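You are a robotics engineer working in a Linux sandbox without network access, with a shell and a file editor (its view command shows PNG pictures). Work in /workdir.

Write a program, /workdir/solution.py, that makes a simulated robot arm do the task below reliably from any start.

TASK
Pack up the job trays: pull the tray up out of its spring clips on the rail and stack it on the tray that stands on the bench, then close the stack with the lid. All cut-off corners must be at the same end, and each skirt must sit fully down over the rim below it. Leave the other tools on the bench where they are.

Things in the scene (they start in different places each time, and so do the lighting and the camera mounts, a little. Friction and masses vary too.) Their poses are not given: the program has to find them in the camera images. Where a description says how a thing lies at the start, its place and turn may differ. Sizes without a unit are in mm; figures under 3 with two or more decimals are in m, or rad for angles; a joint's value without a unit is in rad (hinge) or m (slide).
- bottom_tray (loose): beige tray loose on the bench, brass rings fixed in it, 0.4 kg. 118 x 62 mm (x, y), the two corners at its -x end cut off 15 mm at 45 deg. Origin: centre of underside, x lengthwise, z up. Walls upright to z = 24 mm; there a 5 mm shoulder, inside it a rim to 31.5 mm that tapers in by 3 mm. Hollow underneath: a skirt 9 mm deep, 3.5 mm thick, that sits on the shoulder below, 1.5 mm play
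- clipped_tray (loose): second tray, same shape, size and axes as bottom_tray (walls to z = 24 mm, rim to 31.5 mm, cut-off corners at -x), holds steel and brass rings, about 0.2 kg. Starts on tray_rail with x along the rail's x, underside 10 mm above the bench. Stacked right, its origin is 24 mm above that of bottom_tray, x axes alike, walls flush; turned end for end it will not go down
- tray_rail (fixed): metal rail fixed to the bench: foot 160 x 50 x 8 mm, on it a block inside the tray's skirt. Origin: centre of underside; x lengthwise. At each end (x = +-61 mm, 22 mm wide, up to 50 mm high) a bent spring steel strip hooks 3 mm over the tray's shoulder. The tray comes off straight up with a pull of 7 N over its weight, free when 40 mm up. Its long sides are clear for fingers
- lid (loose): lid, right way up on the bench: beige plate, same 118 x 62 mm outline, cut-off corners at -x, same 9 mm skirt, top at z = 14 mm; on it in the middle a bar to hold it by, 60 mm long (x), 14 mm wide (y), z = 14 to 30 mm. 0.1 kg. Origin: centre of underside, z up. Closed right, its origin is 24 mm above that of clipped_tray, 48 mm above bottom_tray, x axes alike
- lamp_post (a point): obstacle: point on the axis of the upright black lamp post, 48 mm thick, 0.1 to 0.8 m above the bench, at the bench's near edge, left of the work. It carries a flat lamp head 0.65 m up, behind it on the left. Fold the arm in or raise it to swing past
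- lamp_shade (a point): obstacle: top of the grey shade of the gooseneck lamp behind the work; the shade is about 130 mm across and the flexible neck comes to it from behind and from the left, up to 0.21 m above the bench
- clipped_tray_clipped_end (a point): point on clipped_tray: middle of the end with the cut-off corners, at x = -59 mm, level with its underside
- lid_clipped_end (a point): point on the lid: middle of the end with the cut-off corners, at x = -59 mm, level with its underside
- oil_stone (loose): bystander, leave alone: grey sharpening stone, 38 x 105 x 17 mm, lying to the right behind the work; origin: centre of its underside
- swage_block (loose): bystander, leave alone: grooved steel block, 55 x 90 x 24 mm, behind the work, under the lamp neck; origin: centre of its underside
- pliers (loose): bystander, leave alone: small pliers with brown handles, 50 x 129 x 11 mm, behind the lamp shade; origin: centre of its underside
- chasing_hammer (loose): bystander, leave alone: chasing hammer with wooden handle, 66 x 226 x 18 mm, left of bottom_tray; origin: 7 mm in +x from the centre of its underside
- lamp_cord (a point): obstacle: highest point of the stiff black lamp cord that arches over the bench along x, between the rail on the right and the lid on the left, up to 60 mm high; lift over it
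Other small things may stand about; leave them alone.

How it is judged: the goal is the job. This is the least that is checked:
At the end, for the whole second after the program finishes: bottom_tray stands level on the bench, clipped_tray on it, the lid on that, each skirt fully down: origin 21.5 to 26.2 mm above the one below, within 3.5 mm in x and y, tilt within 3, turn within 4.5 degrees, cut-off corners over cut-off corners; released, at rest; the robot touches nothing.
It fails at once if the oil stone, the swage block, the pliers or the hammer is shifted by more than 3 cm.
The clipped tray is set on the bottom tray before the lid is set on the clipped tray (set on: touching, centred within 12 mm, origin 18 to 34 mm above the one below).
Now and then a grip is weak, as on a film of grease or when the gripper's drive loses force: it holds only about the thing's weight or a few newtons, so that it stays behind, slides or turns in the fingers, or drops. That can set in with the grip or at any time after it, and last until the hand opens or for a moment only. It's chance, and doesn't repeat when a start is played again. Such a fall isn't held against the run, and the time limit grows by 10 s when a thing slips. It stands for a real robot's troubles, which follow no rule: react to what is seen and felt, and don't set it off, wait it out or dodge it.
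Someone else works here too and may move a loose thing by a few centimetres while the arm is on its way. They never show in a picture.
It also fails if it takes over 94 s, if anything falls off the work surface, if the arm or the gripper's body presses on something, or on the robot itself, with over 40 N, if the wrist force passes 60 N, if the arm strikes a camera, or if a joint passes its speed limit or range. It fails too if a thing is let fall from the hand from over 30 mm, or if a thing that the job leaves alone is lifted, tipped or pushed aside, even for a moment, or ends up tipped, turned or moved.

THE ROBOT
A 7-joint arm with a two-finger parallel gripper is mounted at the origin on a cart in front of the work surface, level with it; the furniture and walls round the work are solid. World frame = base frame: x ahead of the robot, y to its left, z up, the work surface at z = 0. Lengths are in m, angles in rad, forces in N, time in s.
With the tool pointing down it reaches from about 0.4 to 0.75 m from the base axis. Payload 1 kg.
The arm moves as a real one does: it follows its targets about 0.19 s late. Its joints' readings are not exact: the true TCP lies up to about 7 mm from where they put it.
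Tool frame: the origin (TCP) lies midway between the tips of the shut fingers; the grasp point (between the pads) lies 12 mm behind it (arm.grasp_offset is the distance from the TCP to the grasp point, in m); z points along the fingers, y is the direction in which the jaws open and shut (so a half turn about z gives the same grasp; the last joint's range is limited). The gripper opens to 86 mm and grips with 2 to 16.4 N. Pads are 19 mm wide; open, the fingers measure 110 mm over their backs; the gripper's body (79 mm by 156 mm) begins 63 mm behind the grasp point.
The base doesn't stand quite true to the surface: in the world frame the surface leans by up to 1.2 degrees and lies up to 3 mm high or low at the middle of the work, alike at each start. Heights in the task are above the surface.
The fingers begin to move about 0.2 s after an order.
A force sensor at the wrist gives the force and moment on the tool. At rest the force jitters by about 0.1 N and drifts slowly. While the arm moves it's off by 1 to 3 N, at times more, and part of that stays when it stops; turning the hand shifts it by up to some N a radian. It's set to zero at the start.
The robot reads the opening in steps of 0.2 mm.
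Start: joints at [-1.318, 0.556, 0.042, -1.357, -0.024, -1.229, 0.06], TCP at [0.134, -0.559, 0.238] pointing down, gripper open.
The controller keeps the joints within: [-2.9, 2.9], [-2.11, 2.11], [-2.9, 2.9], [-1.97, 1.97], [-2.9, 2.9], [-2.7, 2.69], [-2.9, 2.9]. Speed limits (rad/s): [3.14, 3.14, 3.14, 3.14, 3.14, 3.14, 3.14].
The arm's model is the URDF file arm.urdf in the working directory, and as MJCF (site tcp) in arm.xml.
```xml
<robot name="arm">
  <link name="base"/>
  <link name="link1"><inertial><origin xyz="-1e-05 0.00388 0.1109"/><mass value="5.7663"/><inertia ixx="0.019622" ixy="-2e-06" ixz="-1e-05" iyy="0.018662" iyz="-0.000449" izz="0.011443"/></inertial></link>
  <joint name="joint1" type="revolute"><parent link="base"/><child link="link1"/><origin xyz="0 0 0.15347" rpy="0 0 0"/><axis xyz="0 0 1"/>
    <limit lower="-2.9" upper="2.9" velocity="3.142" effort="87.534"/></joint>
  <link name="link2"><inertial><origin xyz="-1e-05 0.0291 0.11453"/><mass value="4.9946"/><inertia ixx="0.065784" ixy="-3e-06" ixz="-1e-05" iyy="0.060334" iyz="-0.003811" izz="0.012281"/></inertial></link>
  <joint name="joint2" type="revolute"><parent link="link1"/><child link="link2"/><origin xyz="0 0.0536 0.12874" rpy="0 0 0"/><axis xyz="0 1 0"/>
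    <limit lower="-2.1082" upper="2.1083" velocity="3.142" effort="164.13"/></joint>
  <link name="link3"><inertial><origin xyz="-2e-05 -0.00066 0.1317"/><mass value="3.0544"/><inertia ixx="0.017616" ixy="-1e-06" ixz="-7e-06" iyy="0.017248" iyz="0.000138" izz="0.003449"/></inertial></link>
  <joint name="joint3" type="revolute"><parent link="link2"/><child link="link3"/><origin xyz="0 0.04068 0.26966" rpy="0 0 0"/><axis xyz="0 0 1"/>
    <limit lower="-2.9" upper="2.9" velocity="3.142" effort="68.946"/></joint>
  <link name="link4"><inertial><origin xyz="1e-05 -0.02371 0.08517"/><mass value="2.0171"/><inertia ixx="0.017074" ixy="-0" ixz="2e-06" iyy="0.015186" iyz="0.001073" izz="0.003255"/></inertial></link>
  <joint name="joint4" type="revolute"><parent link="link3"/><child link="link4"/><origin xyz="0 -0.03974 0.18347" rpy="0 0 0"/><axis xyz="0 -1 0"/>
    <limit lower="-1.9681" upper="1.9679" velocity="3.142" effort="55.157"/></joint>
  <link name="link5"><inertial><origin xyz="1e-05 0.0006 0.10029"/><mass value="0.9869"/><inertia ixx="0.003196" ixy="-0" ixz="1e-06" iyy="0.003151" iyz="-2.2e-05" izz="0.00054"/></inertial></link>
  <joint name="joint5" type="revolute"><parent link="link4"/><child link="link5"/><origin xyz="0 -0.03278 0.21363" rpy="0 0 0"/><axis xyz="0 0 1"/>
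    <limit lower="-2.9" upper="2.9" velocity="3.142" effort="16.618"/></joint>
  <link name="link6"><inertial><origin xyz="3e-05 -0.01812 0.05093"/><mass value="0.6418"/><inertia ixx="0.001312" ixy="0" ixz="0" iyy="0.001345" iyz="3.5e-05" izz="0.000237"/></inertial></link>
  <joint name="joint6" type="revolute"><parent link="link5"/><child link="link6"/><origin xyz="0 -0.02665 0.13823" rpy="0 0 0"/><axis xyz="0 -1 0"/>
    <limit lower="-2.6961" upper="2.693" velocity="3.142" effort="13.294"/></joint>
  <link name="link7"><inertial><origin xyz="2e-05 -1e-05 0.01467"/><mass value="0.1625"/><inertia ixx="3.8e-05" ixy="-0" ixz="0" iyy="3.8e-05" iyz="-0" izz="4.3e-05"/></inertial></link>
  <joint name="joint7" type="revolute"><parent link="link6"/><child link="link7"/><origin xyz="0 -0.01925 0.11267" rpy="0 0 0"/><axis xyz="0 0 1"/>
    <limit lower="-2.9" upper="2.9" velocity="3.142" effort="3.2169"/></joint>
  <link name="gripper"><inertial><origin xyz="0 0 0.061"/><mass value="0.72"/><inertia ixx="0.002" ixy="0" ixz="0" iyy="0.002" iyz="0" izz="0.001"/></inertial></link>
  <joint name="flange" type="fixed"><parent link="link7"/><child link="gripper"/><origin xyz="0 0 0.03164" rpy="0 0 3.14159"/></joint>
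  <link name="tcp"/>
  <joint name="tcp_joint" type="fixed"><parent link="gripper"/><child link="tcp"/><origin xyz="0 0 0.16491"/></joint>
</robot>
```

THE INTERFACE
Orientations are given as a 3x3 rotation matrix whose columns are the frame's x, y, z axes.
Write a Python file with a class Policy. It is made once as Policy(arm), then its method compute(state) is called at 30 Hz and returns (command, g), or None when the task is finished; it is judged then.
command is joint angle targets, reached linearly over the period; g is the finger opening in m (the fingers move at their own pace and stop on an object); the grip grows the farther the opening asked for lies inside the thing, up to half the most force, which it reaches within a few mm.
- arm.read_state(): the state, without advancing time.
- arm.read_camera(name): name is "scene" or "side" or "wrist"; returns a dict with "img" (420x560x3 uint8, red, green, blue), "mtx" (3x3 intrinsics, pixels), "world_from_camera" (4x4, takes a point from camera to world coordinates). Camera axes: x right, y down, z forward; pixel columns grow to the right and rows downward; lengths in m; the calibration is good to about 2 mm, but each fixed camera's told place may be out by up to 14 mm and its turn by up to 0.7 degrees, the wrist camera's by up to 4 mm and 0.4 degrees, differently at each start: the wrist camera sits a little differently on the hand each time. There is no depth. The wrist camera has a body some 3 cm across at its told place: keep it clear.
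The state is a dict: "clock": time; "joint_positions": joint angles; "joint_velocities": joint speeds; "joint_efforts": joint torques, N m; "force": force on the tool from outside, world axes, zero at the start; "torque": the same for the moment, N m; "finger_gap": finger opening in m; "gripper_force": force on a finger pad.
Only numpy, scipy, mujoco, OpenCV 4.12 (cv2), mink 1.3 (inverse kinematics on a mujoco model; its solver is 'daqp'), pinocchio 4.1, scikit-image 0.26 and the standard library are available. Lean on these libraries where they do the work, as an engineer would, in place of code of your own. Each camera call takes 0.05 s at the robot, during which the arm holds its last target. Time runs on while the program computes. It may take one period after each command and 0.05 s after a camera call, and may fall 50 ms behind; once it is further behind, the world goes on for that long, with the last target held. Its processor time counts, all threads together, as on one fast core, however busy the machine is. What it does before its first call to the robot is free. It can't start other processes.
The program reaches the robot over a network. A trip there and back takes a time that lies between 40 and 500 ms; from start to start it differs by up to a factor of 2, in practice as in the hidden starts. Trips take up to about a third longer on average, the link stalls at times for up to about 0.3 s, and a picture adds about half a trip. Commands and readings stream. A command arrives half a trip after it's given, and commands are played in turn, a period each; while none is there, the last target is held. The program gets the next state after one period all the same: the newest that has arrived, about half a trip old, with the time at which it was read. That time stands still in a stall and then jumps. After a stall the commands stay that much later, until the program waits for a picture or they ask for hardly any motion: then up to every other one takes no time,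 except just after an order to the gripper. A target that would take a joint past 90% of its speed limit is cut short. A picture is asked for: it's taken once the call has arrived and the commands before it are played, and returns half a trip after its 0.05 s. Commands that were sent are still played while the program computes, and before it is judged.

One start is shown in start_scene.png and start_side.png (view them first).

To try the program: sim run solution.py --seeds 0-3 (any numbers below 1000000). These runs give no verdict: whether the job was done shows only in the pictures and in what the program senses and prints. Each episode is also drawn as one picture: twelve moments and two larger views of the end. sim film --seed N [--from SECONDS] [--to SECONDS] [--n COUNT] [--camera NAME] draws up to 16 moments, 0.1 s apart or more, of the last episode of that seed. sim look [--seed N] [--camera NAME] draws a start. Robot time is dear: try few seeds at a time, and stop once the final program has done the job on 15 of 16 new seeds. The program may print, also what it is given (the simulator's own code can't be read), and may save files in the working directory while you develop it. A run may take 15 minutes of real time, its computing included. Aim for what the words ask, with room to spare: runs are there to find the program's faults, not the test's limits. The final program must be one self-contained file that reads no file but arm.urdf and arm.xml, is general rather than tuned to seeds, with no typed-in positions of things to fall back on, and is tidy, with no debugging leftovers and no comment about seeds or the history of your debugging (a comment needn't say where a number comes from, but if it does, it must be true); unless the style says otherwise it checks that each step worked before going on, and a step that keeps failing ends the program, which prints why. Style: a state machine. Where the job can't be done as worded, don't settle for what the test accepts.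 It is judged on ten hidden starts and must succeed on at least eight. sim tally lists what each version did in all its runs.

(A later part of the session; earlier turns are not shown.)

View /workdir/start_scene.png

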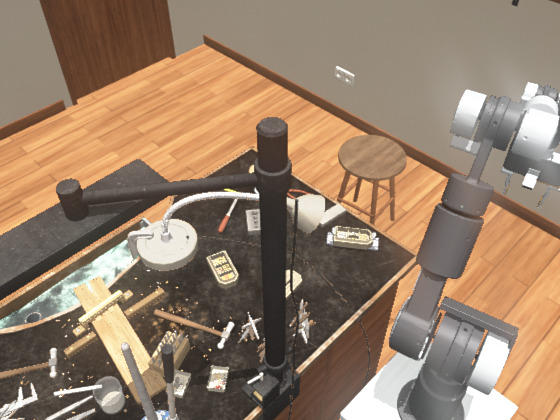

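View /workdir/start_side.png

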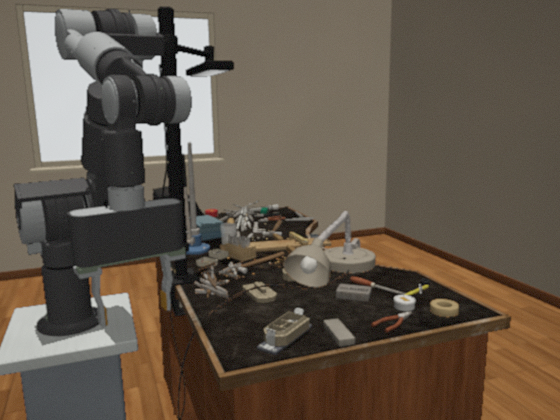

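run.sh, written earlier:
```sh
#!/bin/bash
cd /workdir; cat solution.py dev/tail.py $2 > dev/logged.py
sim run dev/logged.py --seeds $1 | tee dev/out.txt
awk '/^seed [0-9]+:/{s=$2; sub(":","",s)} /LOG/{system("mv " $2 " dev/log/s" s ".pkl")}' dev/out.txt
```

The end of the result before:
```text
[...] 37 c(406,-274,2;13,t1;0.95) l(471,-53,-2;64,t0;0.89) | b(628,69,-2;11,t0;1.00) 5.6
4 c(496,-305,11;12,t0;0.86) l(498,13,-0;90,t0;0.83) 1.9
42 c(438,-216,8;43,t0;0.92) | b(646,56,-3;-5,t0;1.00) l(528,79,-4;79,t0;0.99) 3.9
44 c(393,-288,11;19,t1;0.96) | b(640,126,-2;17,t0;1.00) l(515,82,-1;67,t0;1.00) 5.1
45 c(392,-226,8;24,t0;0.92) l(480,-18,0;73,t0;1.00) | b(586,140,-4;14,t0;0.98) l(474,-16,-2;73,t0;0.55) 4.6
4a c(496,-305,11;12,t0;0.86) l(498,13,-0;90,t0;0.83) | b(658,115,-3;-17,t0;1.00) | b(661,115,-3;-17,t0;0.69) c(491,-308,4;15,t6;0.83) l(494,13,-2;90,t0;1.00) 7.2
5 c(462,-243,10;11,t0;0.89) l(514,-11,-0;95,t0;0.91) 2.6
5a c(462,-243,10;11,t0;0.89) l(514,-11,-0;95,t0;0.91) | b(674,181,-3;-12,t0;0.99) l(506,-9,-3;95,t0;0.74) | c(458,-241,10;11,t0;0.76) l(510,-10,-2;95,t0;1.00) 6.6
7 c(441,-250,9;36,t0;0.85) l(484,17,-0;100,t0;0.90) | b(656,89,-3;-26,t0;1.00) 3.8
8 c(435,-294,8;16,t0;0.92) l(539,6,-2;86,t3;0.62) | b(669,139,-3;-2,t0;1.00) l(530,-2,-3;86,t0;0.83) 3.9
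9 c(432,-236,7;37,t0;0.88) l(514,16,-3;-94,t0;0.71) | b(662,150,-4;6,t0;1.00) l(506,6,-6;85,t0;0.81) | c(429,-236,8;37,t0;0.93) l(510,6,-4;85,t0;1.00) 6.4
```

```bash
cd /workdir && cat solution.py && cat dev/rg.py dev/run.sh dev/ed.py
```

```text
"""Pack the job trays: clipped tray onto the bottom tray, then the lid on top.

Both moves run through the same state machine:

    SURVEY -> APPROACH -> GRASP -> LIFT -> CARRY -> AIM -> SEAT -> VERIFY -> next part / DONE

A state whose check fails goes back to an earlier one (by way of PUT_DOWN or SURVEY if the
grip has slipped). A state that is entered too often for one part ends the program.

All poses come from the wrist camera, by fitting the parts' known outline to its pictures.
The held part and the tray under it are measured from the same spot, just short of the
stack, so that the errors of the camera mount and of the joint readings mostly cancel.
"""
from collections import Counter
from dataclasses import dataclass
from enum import Enum, auto

import cv2
import mink
import mujoco
import numpy as np
from numpy.linalg import inv, norm
from scipy.interpolate import PchipInterpolator
from scipy.ndimage import gaussian_filter1d, uniform_filter1d
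from scipy.optimize import least_squares
from scipy.spatial.transform import Rotation, Slerp

cv2.setNumThreads(1)

MM = 1e-3
DEG = np.pi / 180
RATE = 30

# ---------------------------------------------------------------- the parts

OUTLINE = MM * np.array([(59, -31), (59, 31), (-44, 31), (-59, 16), (-59, -16), (-44, -31)])
STACK_PITCH = 24 * MM


@dataclass(frozen=True)
class Part:
    name: str
    wall: float      # height of the outer wall as seen (the lid's top edge is rounded)
    width: float     # width between the pads when gripped
    tip_z: float     # height of the finger tips in the part when gripped
    opening: float   # finger opening just before gripping and after letting go
    leans: tuple     # leans of the hand about the jaw axis, best first


# Leaning back at the rail keeps the wrist camera clear of the lamp shade.
BOTTOM = Part("bottom tray", 24 * MM, 62 * MM, 0, 0, ())
TRAY = Part("clipped tray", 24 * MM, 62 * MM, 4 * MM, 82 * MM, (12 * DEG, 6 * DEG, 0, -6 * DEG))
LID = Part("lid", 12.5 * MM, 14 * MM, 17.5 * MM, 44 * MM, (6 * DEG, 12 * DEG, 0, -6 * DEG))

# ---------------------------------------------------------------- the robot

OPEN = 86 * MM
SHUT = 0.0
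PAD_BACK = 12 * MM     # from the finger tips back to the grasp point
JOINT1_MAX = -0.13     # keeps the elbow on the right: the lamp post is on the left
TRAVEL_Z = 0.27        # finger tips pass over the gooseneck lamp
CARRY_Z = 0.085        # lowest corner of a carried part passes over the clips and the cord
INNER_LANE = 0.435     # x of the nearest reach, along which parts pass in front of the lamp
LANE_STOPS = (-0.2, -0.09)   # y of the waypoints on it
HOVER = 70 * MM        # height above a grip from which it is measured
STAND_OFF = 52 * MM    # a carried part stops this far short of the stack, to leave it in view,
AIM_Z = 66 * MM        # and this high over the tray it goes on
ROCK = 18 * DEG        # roll that levers the tray's shoulder past the hooks of the clips
MAX_ROLL = 25 * DEG    # rolled further than this, the gripper's body comes close to the bench
SURVEY_VIEWS = ((-0.55, 0.50), (0.13, 0.61), (-0.15, 0.50))  # bearing and reach of the hand
BUMP_FORCE = 15.0
TOUCH_FORCE = 4.0
MAX_VISITS = 6

# How far a part may be from where it is expected: x, y, z, roll, pitch, yaw in its own frame.
LEVEL = np.array([0.015, 0.015, 0.010, 0.008, 0.008, 0.15])
SHIFTED = np.array([0.025, 0.025, 0.003, 0.008, 0.008, 0.15])
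ASKEW = np.array([0.015, 0.015, 0.015, 0.15, 0.15, 0.15])
GRIPPED = np.array([0.008, 0.001, 0.008, 0.015, 0.20, 0.015])


# ---------------------------------------------------------------- geometry

def pose(position=(0, 0, 0), rotvec=(0, 0, 0)):
    T = np.eye(4)
    T[:3, :3] = cv2.Rodrigues(np.array(rotvec, float))[0]
    T[:3, 3] = position
    return T


def apply(T, points):
    return np.asarray(points) @ T[:3, :3].T + T[:3, 3]


def raised(T, dz):
    return pose((0, 0, dz)) @ T


def turned_about(frame, rotvec, T):
    return frame @ pose(rotvec=rotvec) @ inv(frame) @ T


def at_height(T, z):
    return raised(T, z - T[2, 3])


def yaw_of(T):
    return np.arctan2(T[1, 0], T[0, 0])


def tilt_of(T):
    return np.arccos(np.clip(T[2, 2], -1, 1))


def levelled(T):
    return pose(T[:3, 3], (0, 0, yaw_of(T)))


def distance(A, B):
    return norm(A[:3, 3] - B[:3, 3])


def plan_distance(A, B):
    return norm(A[:2, 3] - B[:2, 3])


def angle(A, B):
    return Rotation.from_matrix(A[:3, :3].T @ B[:3, :3]).magnitude()


def hand_down(position, yaw=0.0, lean=0.0):
    """Tool pose with the camera towards `yaw` and the wrist leaning the other way."""
    return pose(position, (0, 0, yaw)) @ pose(rotvec=(0, -lean, 0)) @ pose(rotvec=(np.pi, 0, 0))


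def prism(*heights):
    return np.array([(x, y, z) for z in heights for x, y in OUTLINE])


def box(xs, ys, zs):
    return np.array([(x, y, z) for x in xs for y in ys for z in zs])


# ---------------------------------------------------------------- vision

def beigeness(rgb):
    """High on the parts, lit or shaded; low on the bench, the rail and the fingers."""
    grey = rgb.mean(-1)
    hue = (2 * rgb[..., 1] - rgb[..., 0] - rgb[..., 2]) / (grey + 10)
    bright, bluish = np.clip((grey - 110) / 100, 0, 1), np.clip(-goldness(rgb) / 0.08, 0, 1)
    return np.clip(hue, -0.06, 0.12) + 0.04 * (bright - bluish)


def goldness(rgb):
    """High on brass, higher still on the finger pads."""
    return (rgb[..., 1] - rgb[..., 2]) / (rgb[..., 1] + 3)


def sample(image, pixels):
    return cv2.remap(image, pixels.astype(np.float32), None, cv2.INTER_LINEAR,
                     borderMode=cv2.BORDER_REPLICATE)


def outline_templates(cell):
    """Filters that answer to a beige outline on a plain ground, one for each turn."""
    half = int(0.08 / cell)
    disc = cv2.getStructuringElement(cv2.MORPH_ELLIPSE, (7, 7))
    templates = {}
    for yaw in np.arange(0, 360, 10) * DEG:
        corners = apply(pose(rotvec=(0, 0, yaw)), prism(0))[:, :2] / cell + half
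        body = np.zeros((2 * half + 1,) * 2, np.uint8)
        cv2.fillPoly(body, [np.round(corners * 16).astype(np.int32)], 1, shift=4)
        inner, outer = body - cv2.erode(body, disc), cv2.dilate(body, disc) - body
        templates[yaw] = np.float32(0.7 * inner / inner.sum() + 0.3 * body / body.sum()
                                    - outer / outer.sum())
    return templates


PLAN_CELL = 3 * MM
TEMPLATES = outline_templates(PLAN_CELL)


@dataclass
class Fit:
    pose: np.ndarray
    quality: float   # share of the visible outline that lies on an edge in the picture
    cover: float     # the same as a share of the whole outline
    has_end: bool    # whether an end shows against the ground; the trays have edges inside too


class View:
    """One wrist picture, with the poses of the tool and the camera when it was taken."""

    def __init__(self, shot, tool, mount, gap):
        self.rgb = np.asarray(shot["img"], np.float32)
        self.K = np.asarray(shot["mtx"])
        self.tool, self.camera, self.gap = tool, tool @ mount, gap
        self.clear = np.zeros(self.rgb.shape[:2], np.float32)
        self.clear[4:-4, 4:-4] = 1
        for side in (-1, 1):
            ys = side * (gap / 2 + MM * np.array([-2, 14, 24]))
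            self.hide(apply(tool, np.r_[box((-0.013, 0.013), ys[:2], (0.003,)),
                                        box((-0.015, 0.015), ys[::2], (-0.06,))]))
        self.past_fingers = self.clear.copy()
        smooth = cv2.GaussianBlur(self.rgb, (0, 0), 1.0)
        coarse = smooth[::4, ::4]
        bench = coarse[coarse.mean(-1) <= np.percentile(coarse.mean(-1), 40)]
        self.beige = np.clip((beigeness(smooth) - np.median(beigeness(bench))) / 0.05, 0, 1)

    def project(self, points, camera=None):
        camera = self.camera if camera is None else camera
        p = (points - camera[:3, 3]) @ (camera[:3, :3] @ self.K.T)
        return p[..., :2] / p[..., 2:]

    def hide(self, points):
        """Ignore what lies behind the convex body with these corners."""
        cv2.fillConvexPoly(self.clear, cv2.convexHull(self.project(points).astype(np.int32)), 0)

    def mount_shift(self):
        """Where the camera sits relative to its assumed place, from the pads; None if unclear."""
        pads = [apply(self.tool, box((-9.5 * MM, 9.5 * MM),
                                     side * (self.gap / 2 + MM * np.array([0, 2.7])),
                                     (-4.4 * MM, -27.4 * MM))) for side in (-1, 1)]

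        def expected(shift):
            camera = pose(self.tool[:3, :3] @ shift) @ self.camera
            hulls = [cv2.convexHull(np.float32(self.project(pad, camera))) for pad in pads]
            return np.array([(m["m10"] / m["m00"], m["m01"] / m["m00"], m["m00"])
                             for m in map(cv2.moments, hulls)])

        gold = (goldness(self.rgb) > 0.51).astype(np.uint8)
        gold = cv2.morphologyEx(gold, cv2.MORPH_OPEN, np.ones((3, 3), np.uint8))
        _, _, stats, centres = cv2.connectedComponentsWithStats(gold)
        seen = []
        for u, v, area in expected(np.zeros(3)):
            alike = np.abs(stats[:, cv2.CC_STAT_AREA] / area - 1) < 0.3
            matches = centres[alike & (norm(centres - (u, v), axis=1) < 25)]
            if len(matches) != 1:
                return None
            seen.append(matches[0])
        shift = np.zeros(3)
        for _ in range(3):
            now = expected(shift)[:, :2].ravel()
            slopes = [(expected(shift + MM * axis)[:, :2].ravel() - now) / MM for axis in np.eye(3)]
            shift += np.linalg.lstsq(np.transpose(slopes), np.ravel(seen) - now, rcond=None)[0]
        return shift

    def candidates(self, count=4, height=20 * MM):
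        """Rough poses of the best part-shaped beige patches, found in a plan of the bench."""
        eye, axis = self.camera[:3, 3], self.camera[:3, 2]
        depth = eye[2] - height
        steps = np.arange(-0.75 * depth, 0.75 * depth, PLAN_CELL)
        dx, dy = np.meshgrid(steps, steps)
        grid = eye - axis * depth / axis[2] + np.dstack([dx, dy, 0 * dx])
        pixels = self.project(grid)
        seen = sample(self.clear, pixels) > 0.5
        plan = np.where(seen, sample(self.beige, pixels), np.float32(0.3))
        scores = np.array([cv2.filter2D(plan, -1, t) for t in TEMPLATES.values()])
        best = scores.max(0) * seen
        for _ in range(count):
            row, col = np.unravel_index(best.argmax(), best.shape)
            if best[row, col] < 0.3:
                return
            yaw = list(TEMPLATES)[scores[:, row, col].argmax()]
            yield pose((*grid[row, col, :2], 0), (0, 0, yaw))
            best[norm(grid - grid[row, col], axis=-1) < 0.04] = 0

    def silhouette(self, T, wall):
        """Points and tangents, in the part's frame, of the edges that bound its picture."""
        eye = apply(inv(T), self.camera[:3, 3])
        points, tangents = [], []
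        for a, b in zip(OUTLINE, np.roll(OUTLINE, -1, 0)):
            length = norm(b - a)
            t = (b - a) / length
            wall_seen = (eye[:2] - a) @ (t[1], -t[0]) > 0
            for s in np.linspace(4 * MM, length - 4 * MM, int(length / (3.5 * MM))):
                points.append((*(a + s * t), 0 if wall_seen else wall))
                tangents.append((*t, 0))
        return np.array(points), np.array(tangents)

    def edges_near(self, pixels, normals, reach):
        """The clearest step out of beige along each normal, and whether there is one."""
        offsets = np.arange(-reach - 6, reach + 6.1, 0.5)
        along = normals[:, None, ::-1] * (1, -1)
        lines = pixels[:, None] + offsets[:, None] * normals[:, None]
        colour = np.mean([sample(self.rgb, lines + k * along) for k in range(-2, 3)], axis=0)
        beige = uniform_filter1d(beigeness(colour), 7, axis=1)
        step = np.roll(beige, 6, 1) - np.roll(beige, -7, 1)
        slope = norm(gaussian_filter1d(colour, 1.2, axis=1, order=1), axis=-1)
        sharpness = np.minimum(slope / (colour.mean(-1) + 10) / 0.08, 1)
        peak = (slope >= np.roll(slope, 1, 1)) & (slope > np.roll(slope, -1, 1))
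        score = np.where(peak & (np.abs(offsets) <= reach), step * sharpness, 0)
        rows, i = np.arange(len(pixels)), score.argmax(1)
        before, at, after = slope[rows, i - 1], slope[rows, i], slope[rows, i + 1]
        shift = offsets[i] + 0.25 * (after - before) / np.maximum(2 * at - before - after, 1e-6)
        return pixels + shift[:, None] * normals, score[rows, i] > 0.015

    def refine(self, prior, wall, spread, start=np.zeros(6)):
        """Pull the outline onto the picture's edges; `start` is in units of `spread`.

        A shaded wall can be as dark as the bench, so its top edge counts as well as its foot.
        """
        def moved(x):
            return prior @ pose(*np.split(x * spread, 2))

        def errors(x):
            lines = self.project(apply(moved(x), points)).reshape(2, 1, -1, 2)
            foot, top = np.sum((lines - edges.reshape(2, -1, 2)) * normals.reshape(2, -1, 2), -1)
            return np.where(np.abs(foot) < np.abs(top), foot, top).ravel()

        def residuals(x):
            e = errors(x)[found] / (reach / 5)
            return np.r_[np.sign(e) * np.sqrt(np.log1p(e * e) / 2), x]

        x = start
        for reach in (12, 6, 3):
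            T = moved(x)
            points, tangents = (np.tile(a, (2, 1)) for a in self.silhouette(T, wall))
            points[len(points) // 2:, 2] = wall
            pixels = self.project(apply(T, points))
            along = self.project(apply(T, points + MM * tangents)) - pixels
            normals = along[:, ::-1] * (-1, 1) / norm(along, axis=1, keepdims=True)
            visible = sample(self.clear, pixels[None])[0] > 0.5
            edges, found = self.edges_near(pixels, normals, reach)
            found &= visible
            x = least_squares(residuals, x, method="lm", max_nfev=70, xtol=1e-3, ftol=1e-3).x
        hits = found & (np.abs(errors(x)) < 1.2)
        beyond = pixels[:, None] + np.arange(3, 9)[:, None] * normals[:, None]
        on_end = hits & (tangents[:, 1] != 0) & (sample(self.beige, beyond).mean(1) < 0.5)
        hits, visible, on_end = (a.reshape(2, -1).any(0) for a in (hits, visible, on_end))
        return Fit(moved(x), hits.sum() / max(visible.sum(), 36), hits.mean(), on_end.sum() >= 4)

    def scatter(self, prior, wall, spread):
        """Cross-entropy search for a pose with beige just inside its outline and none outside."""
        points, tangents = (a[::2] for a in self.silhouette(prior, wall))
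        outward = np.cross(tangents, (0, 0, 1))
        rng = np.random.default_rng(0)
        mean, covariance = np.zeros(6), 2 * np.eye(6)
        for band in MM * np.array([7, 5, 4, 3, 2, 1.5]):
            x = rng.multivariate_normal(mean, covariance, 800)
            turns = Rotation.from_rotvec(x[:, 3:] * spread[3:]).as_matrix().transpose(0, 2, 1)
            shifts = x[:, None, :3] * spread[:3]
            inner, outer = (self.project(apply(prior, (points + d * outward) @ turns + shifts))
< truncated lines 344-672 >
        fits = []
        for swing in DEG * np.array([0, 25, -25, 50, -50]):
            fit = view.track(self.part, turned_about(grasp_point, (0, swing, 0), expected), GRIPPED)
            if fit:
                fits.append(fit)
                if fit.quality > 0.8:
                    break
        if fits:
            self.grip = inv(max(fits, key=lambda f: f.quality).pose) @ view.tool
        return bool(fits)

    def look_past_part(self):
        """A picture without the held part, whose place in the hand is measured on the way."""
        view = self.robot.look()
        self.measure_grip(view)
        view.hide(apply(view.tool @ inv(self.grip), prism(0, self.part.wall) * (1.04, 1.08, 1)))
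        return view

    def sidestep(self):
        """How far left to draw the lid before lifting it, if the cord arches over it."""
        cord = self.from_right.crossing(LID, self.poses[LID]) if self.part is LID else None
        if cord is None:
            return 0.0
        lid, stack = (apply(self.poses[part], prism(0) * 1.05)[:, :2] / MM for part in (LID, TRAY))
        for aside in np.arange(cord[1] / MM - lid[:, 1].min(), 0, -5):
            if cv2.intersectConvexConvex(np.float32(lid + (0, aside)), np.float32(stack))[0] == 0:
                return aside * MM
        return 0.0

    def seat_pose(self):
        return raised(levelled(self.poses[self.base]), STACK_PITCH)

    def is_down(self, T):
        return abs((T - self.seat_pose())[2, 3]) < 2 * MM and tilt_of(T) < 2.5 * DEG

    def seating_tool_pose(self):
        """A part that has swung far in the fingers is left to swing back as it touches down."""
        lean = np.arcsin(self.grip[0, 2])
        excess = lean - np.clip(lean, -3 * DEG, 18 * DEG)
        grasp_point = pose(apply(self.grip, (0, 0, -PAD_BACK)))
        return self.seat_pose() @ turned_about(grasp_point, (0, excess, 0), self.grip)

    # ---- states

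    def survey(self):
        """Look over the bench from above: for all the parts at first, later for a lost one."""
        robot = self.robot
        if self.base not in self.poses:
            self.poses.clear()
        wanted = {self.part} if self.poses else {BOTTOM, TRAY, LID}
        spots = [hand_down((reach * np.cos(bearing), reach * np.sin(bearing), TRAVEL_Z), bearing)
                 for bearing, reach in SURVEY_VIEWS]
        if self.poses:
            spots.sort(key=lambda spot: distance(spot, robot.target))
        found = {}
        for spot in spots:
            yield from robot.travel(spot)
            view = self.look_for_part()
            self.from_right = self.from_right or view
            for part, fit in view.find_parts(wanted):
                may_be_tilted = self.visits[part, State.GRASP] > 0
                better = part not in found or fit.cover > found[part].cover + 0.05
                if better and (may_be_tilted or tilt_of(fit.pose) < 4 * DEG):
                    found[part] = fit
            if all(part in found and found[part].cover > 0.84 for part in wanted):
                break
        self.poses.update({part: fit.pose for part, fit in found.items()})
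        missing = [part.name for part in (self.part, self.base) if part in wanted - set(found)]
        if missing:
            return State.SURVEY, "cannot find the " + " or the ".join(missing)
        return State.APPROACH, f"{self.part.name} found"

    def approach(self):
        """Hover over the part and measure it from close by."""
        robot = self.robot
        if self.part not in self.poses:
            return State.SURVEY, f"{self.part.name} not seen yet"
        if abs(self.poses[self.part][2, 1]) > np.sin(MAX_ROLL):
            return State.SURVEY, f"{self.part.name} is tipped too far to be gripped"
        self.grip = self.choose_grip()
        hover = self.poses[self.part] @ raised(self.grip, HOVER)
        if not (yield from robot.travel(hover)):
            return State.SURVEY, "bumped into something"
        if angle(robot.target, hover) > 12 * DEG:
            return State.SURVEY, f"{self.part.name} is out of reach"
        shift = self.remeasure()
        if shift is None:
            return State.SURVEY, f"{self.part.name} is not where it was"
        if shift > 15 * MM:
            return State.APPROACH, f"{self.part.name} is {shift / MM:.0f} mm from where it was"
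        seen = self.poses[self.part]
        if angle(seen @ self.grip, hover) > 10 * DEG:
            return State.APPROACH, f"{self.part.name} is turned from how it was"
        if plan_distance(seen, self.seat_pose()) < 8 * MM and self.is_down(seen):
            return State.VERIFY, f"{self.part.name} is on the stack already"
        if self.rail is None:
            self.rail = seen
        return State.GRASP, f"{self.part.name} measured"

    def grasp(self):
        """Measure the part once more from just above it, then go down and close the fingers."""
        robot = self.robot
        yield from robot.move(self.poses[self.part] @ raised(self.grip, 38 * MM))
        yield from robot.settle()
        shift = self.remeasure()
        if shift is None or shift > 8 * MM:
            return State.APPROACH, f"{self.part.name} has moved"
        seen = self.poses[self.part]
        robot.opening = self.part.opening
        speed = 0.035 if self.visits[self.part, State.LIFT] == 0 else 0.02
        if (yield from robot.move(seen @ self.grip, speed=speed, stop=robot.force_guard(8.0))):
            yield from robot.wait(0.2)
        else:
            yield from robot.move(raised(robot.target, 2 * MM), stop=never)
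            yield from robot.settle()
        if distance(robot.target, seen @ self.grip) < 0.2 * self.part.width + 2 * MM:
            yield from robot.set_fingers(SHUT)
            if self.grip_is_square():
                self.grip = inv(seen) @ robot.tool
                return State.LIFT, f"{self.part.name} gripped"
            yield from robot.set_fingers(self.part.opening)
        yield from robot.move(seen @ raised(self.grip, HOVER), stop=never)
        return State.APPROACH, f"missed the {self.part.name}"

    def lift(self):
        """Pull the part up, then measure how it sits in the hand.

        The clips hold about as much as the pads' friction can pull. So the tray is first
        rocked over one long edge, which spreads both clips while the rail bears the load.
        """
        robot = self.robot
        seen, slipped = self.poses[self.part], self.slip_guard()
        start, steps = robot.target, []
        if self.part is TRAY and plan_distance(seen, self.rail) < 15 * MM:
            edge = seen @ pose(MM * np.array([0, -26, 6]))
            roll = ROCK - np.arcsin(seen[2, 1])
            half, start = (turned_about(edge, (a, 0, 0), start) for a in (roll / 2, roll))
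            steps += [((half, start), 0.035), ((raised(start, 45 * MM),), 0.03)]
        else:
            aside = self.sidestep()
            if aside:
                steps += [((raised(start, 6 * MM), pose((0, aside, 8 * MM)) @ start), 0.03)]
                start, seen = (pose((0, aside, 0)) @ T for T in (start, seen))
            steps += [((raised(start, 30 * MM),), 0.04)]
        top = max(CARRY_Z + 0.012, start[2, 3] + 0.055)
        steps += [((at_height(levelled(seen) @ self.grip, top),), 0.07)]
        for goals, speed in steps:
            if not (yield from robot.move(*goals, speed=speed, stop=slipped)):
                return State.PUT_DOWN, f"{self.part.name} slipped or stuck"
        yield from robot.wait(0.15)
        if not self.grip_is_square():
            return State.PUT_DOWN, f"{self.part.name} slipped"
        if not self.measure_grip(robot.look()):
            return State.PUT_DOWN, f"{self.part.name} not seen in the hand"
        return State.CARRY, f"{self.part.name} lifted"

    def carry(self):
        """Take the part low down and in front of the lamp shade to just short of the stack."""
        robot = self.robot
        start, base = robot.target, levelled(self.poses[self.base])
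        hang = apply(inv(self.grip), prism(0))[:, 2].max()
        goal = base @ hand_down((-STAND_OFF, 0, AIM_Z + hang))
        lane = [hand_down((INNER_LANE, y, CARRY_Z + hang), yaw_of(start) / 2)
                for y in LANE_STOPS if start[1, 3] < y - 0.01]
        arrived = yield from robot.move(*lane, goal, speed=0.2, stop=self.slip_guard())
        yield from robot.settle()
        if not self.grip_is_square():
            return State.PUT_DOWN, f"{self.part.name} slipped"
        if not arrived:
            yield from robot.move(raised(robot.target, 30 * MM), stop=never)
            return State.CARRY, "bumped into something"
        return State.AIM, f"{self.part.name} at the stack"

    def aim(self):
        """Measure the held part and the tray it goes on in one picture."""
        robot = self.robot
        expected = self.poses[self.base]
        least = 0.85 if self.visits[self.part, State.AIM] == 1 else 0.65
        fit = self.look_past_part().track(self.base, levelled(expected), LEVEL, least)
        if fit and distance(fit.pose, expected) < 10 * MM:
            self.poses[self.base] = fit.pose
            return State.SEAT, f"{self.base.name} measured"
        if fit is None:
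            yield from robot.move(raised(robot.target, 0.11), stop=self.slip_guard())
            yield from robot.settle()
            if not self.grip_is_square():
                return State.PUT_DOWN, f"{self.part.name} slipped"
            fit = self.look_past_part().track(self.base, levelled(expected), SHIFTED, 0.7)
        if fit:
            self.poses[self.base] = fit.pose
        return State.CARRY, f"{self.base.name} is not where it was"

    def seat(self):
        """Lower the skirt over the rim until the shoulder bears the part, and let go."""
        robot = self.robot
        goal = self.seating_tool_pose()
        droop = self.seat_pose()[2, 3] - apply(goal @ inv(self.grip), prism(0))[:, 2].min()
        above = raised(goal, droop + 35 * MM), raised(goal, droop + 14 * MM)
        arrived = yield from robot.move(*above, speed=0.09, stop=self.slip_guard())
        yield from robot.settle()
        if not self.grip_is_square():
            return State.PUT_DOWN, f"{self.part.name} slipped"
        if not arrived:
            yield from robot.move(raised(robot.target, 20 * MM), stop=never)
            return State.CARRY, "bumped into something"
        resting = self.rest_guard(TOUCH_FORCE)
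        if (yield from robot.move(raised(goal, 2 * MM), speed=0.016, stop=resting)):
            yield from robot.move(raised(goal, -3.5 * MM), speed=0.005, stop=resting)
        yield from robot.settle()
        height = robot.tool[2, 3] - goal[2, 3]
        if height > 2.2 * MM and self.visits[self.part, State.SEAT] % 2 and self.holding():
            yield from robot.move(raised(robot.target, 35 * MM), speed=0.03, stop=never)
            return State.CARRY, f"{self.part.name} stopped {height / MM:.1f} mm high"
        yield from robot.set_fingers(self.part.opening)
        yield from robot.move(raised(robot.target, 45 * MM), stop=never)
        return State.VERIFY, f"{self.part.name} released {height / MM:+.1f} mm from its seat"

    def verify(self):
        """See that the released part lies level, one pitch above the one below."""
        robot, seat = self.robot, self.seat_pose()
        camera_over_stack = hand_down((-STAND_OFF, 0.018, self.part.wall + HOVER))
        yield from robot.travel(seat @ camera_over_stack)
        view = robot.look()
        fit = view.track(self.part, seat, ASKEW)
        if fit is None or view.identify(fit.pose) is not self.part:
            return State.SURVEY, f"{self.part.name} is not on the stack"
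        self.poses[self.part] = fit.pose
        report = (f"({(fit.pose - seat)[2, 3] / MM:+.1f} mm, "
                  f"{plan_distance(fit.pose, seat) / MM:.1f} mm aside, "
                  f"tilt {tilt_of(fit.pose) / DEG:.1f} deg)")
        if not self.is_down(fit.pose):
            return State.APPROACH, f"{self.part.name} is not fully down {report}"
        if self.part is LID:
            return State.DONE, f"lid is down {report}"
        del self.poses[BOTTOM]
        self.part, self.base = LID, TRAY
        return State.APPROACH, f"clipped tray is down {report}"

    def put_down(self):
        """After a slip: lower whatever is still held until it rests, and only then open."""
        robot = self.robot
        start = robot.target
        yield from robot.set_fingers(SHUT)
        if self.holding():
            yield from robot.move(at_height(start, 2 * MM), speed=0.02, stop=self.rest_guard(6.0))
            yield from robot.set_fingers(min(robot.gap + 16 * MM, OPEN))
        yield from robot.move(at_height(start, max(start[2, 3], CARRY_Z + 0.02)), stop=never)
        if plan_distance(start, self.seat_pose()) < 15 * MM:
            return State.VERIFY, "hand is free"
        if plan_distance(start, self.poses[self.part]) < 30 * MM:
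            return State.APPROACH, "hand is free"
        return State.SURVEY, "hand is free"
import sys,glob,time,types;sys.path.insert(0,'dev')
from lv import *
import solution as S,inspect,textwrap
src=textwrap.dedent(inspect.getsource(View.refine)).replace("    return Fit(","    self.ne=int(on_end.sum())\n    return Fit(");exec(src,S.__dict__);View.refine=S.refine
E={};N=0
for f in sorted(glob.glob('dev/log/s*.pkl')):
    s=f[9:-4];L=load(s)
    for j,a in enumerate(L['views']):
        tr=[t for t in L['tracks'] if t[0]==j]
        if a[1][2,3]>.25 or not tr or (s in('2005','2006','2001','13') and j>13):continue
        v=View(*a[:4]);jobs=[]
        for n in dict.fromkeys(t[1] for t in tr):
            ts=[t for t in tr if t[1]==n];_,_,pr,sp,_,_=ts[0];T,q=max(ts,key=lambda t:t[5])[4:];p=PARTS[n];N+=1
            if sp[1]==.001:
                P=Policy.__new__(Policy);P.part=p;P.grip=inv(pr)@v.tool;P.robot=types.SimpleNamespace(look=lambda:v);ok=P.measure_grip(v);T2=v.tool@inv(P.grip) if ok else None;P.look_past_part();k='held';q2=0
            else:
                ft=v.track(p,pr,sp);T2=ft and ft.pose;q2=ft and round(ft.quality,2);k='aim' if a[3]<.07 else 'rail' if pr[1,3]<-.2 else 'rest'
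                if ft:v.refine(ft.pose,p.wall,sp);E.setdefault(k,[]).append(v.ne)
            if T2 is None or distance(T,T2)>.001: print(s,j,k,n,'old q',round(q,2),'new',q2,None if T2 is None else (T2-T)[:3,3]*1e3)
print(N,{k:sorted(e)[:12] for k,e in E.items()})
#!/bin/bash
cd /workdir; cat solution.py dev/tail.py $2 > dev/logged.py
sim run dev/logged.py --seeds $1 | tee dev/out.txt
awk '/^seed [0-9]+:/{s=$2; sub(":","",s)} /LOG/{system("mv " $2 " dev/log/s" s ".pkl")}' dev/out.txt
def edit(*pairs):
    s=open('/workdir/solution.py').read()
    for a,b in pairs:
        if isinstance(a,tuple):
            i=s.index(a[0]);j=s.index(a[1],i);s=s[:i]+b+s[j:]
        else:
            assert s.count(a)==1,(s.count(a),a);s=s.replace(a,b)
    open('/workdir/solution.py','w').write(s)
```

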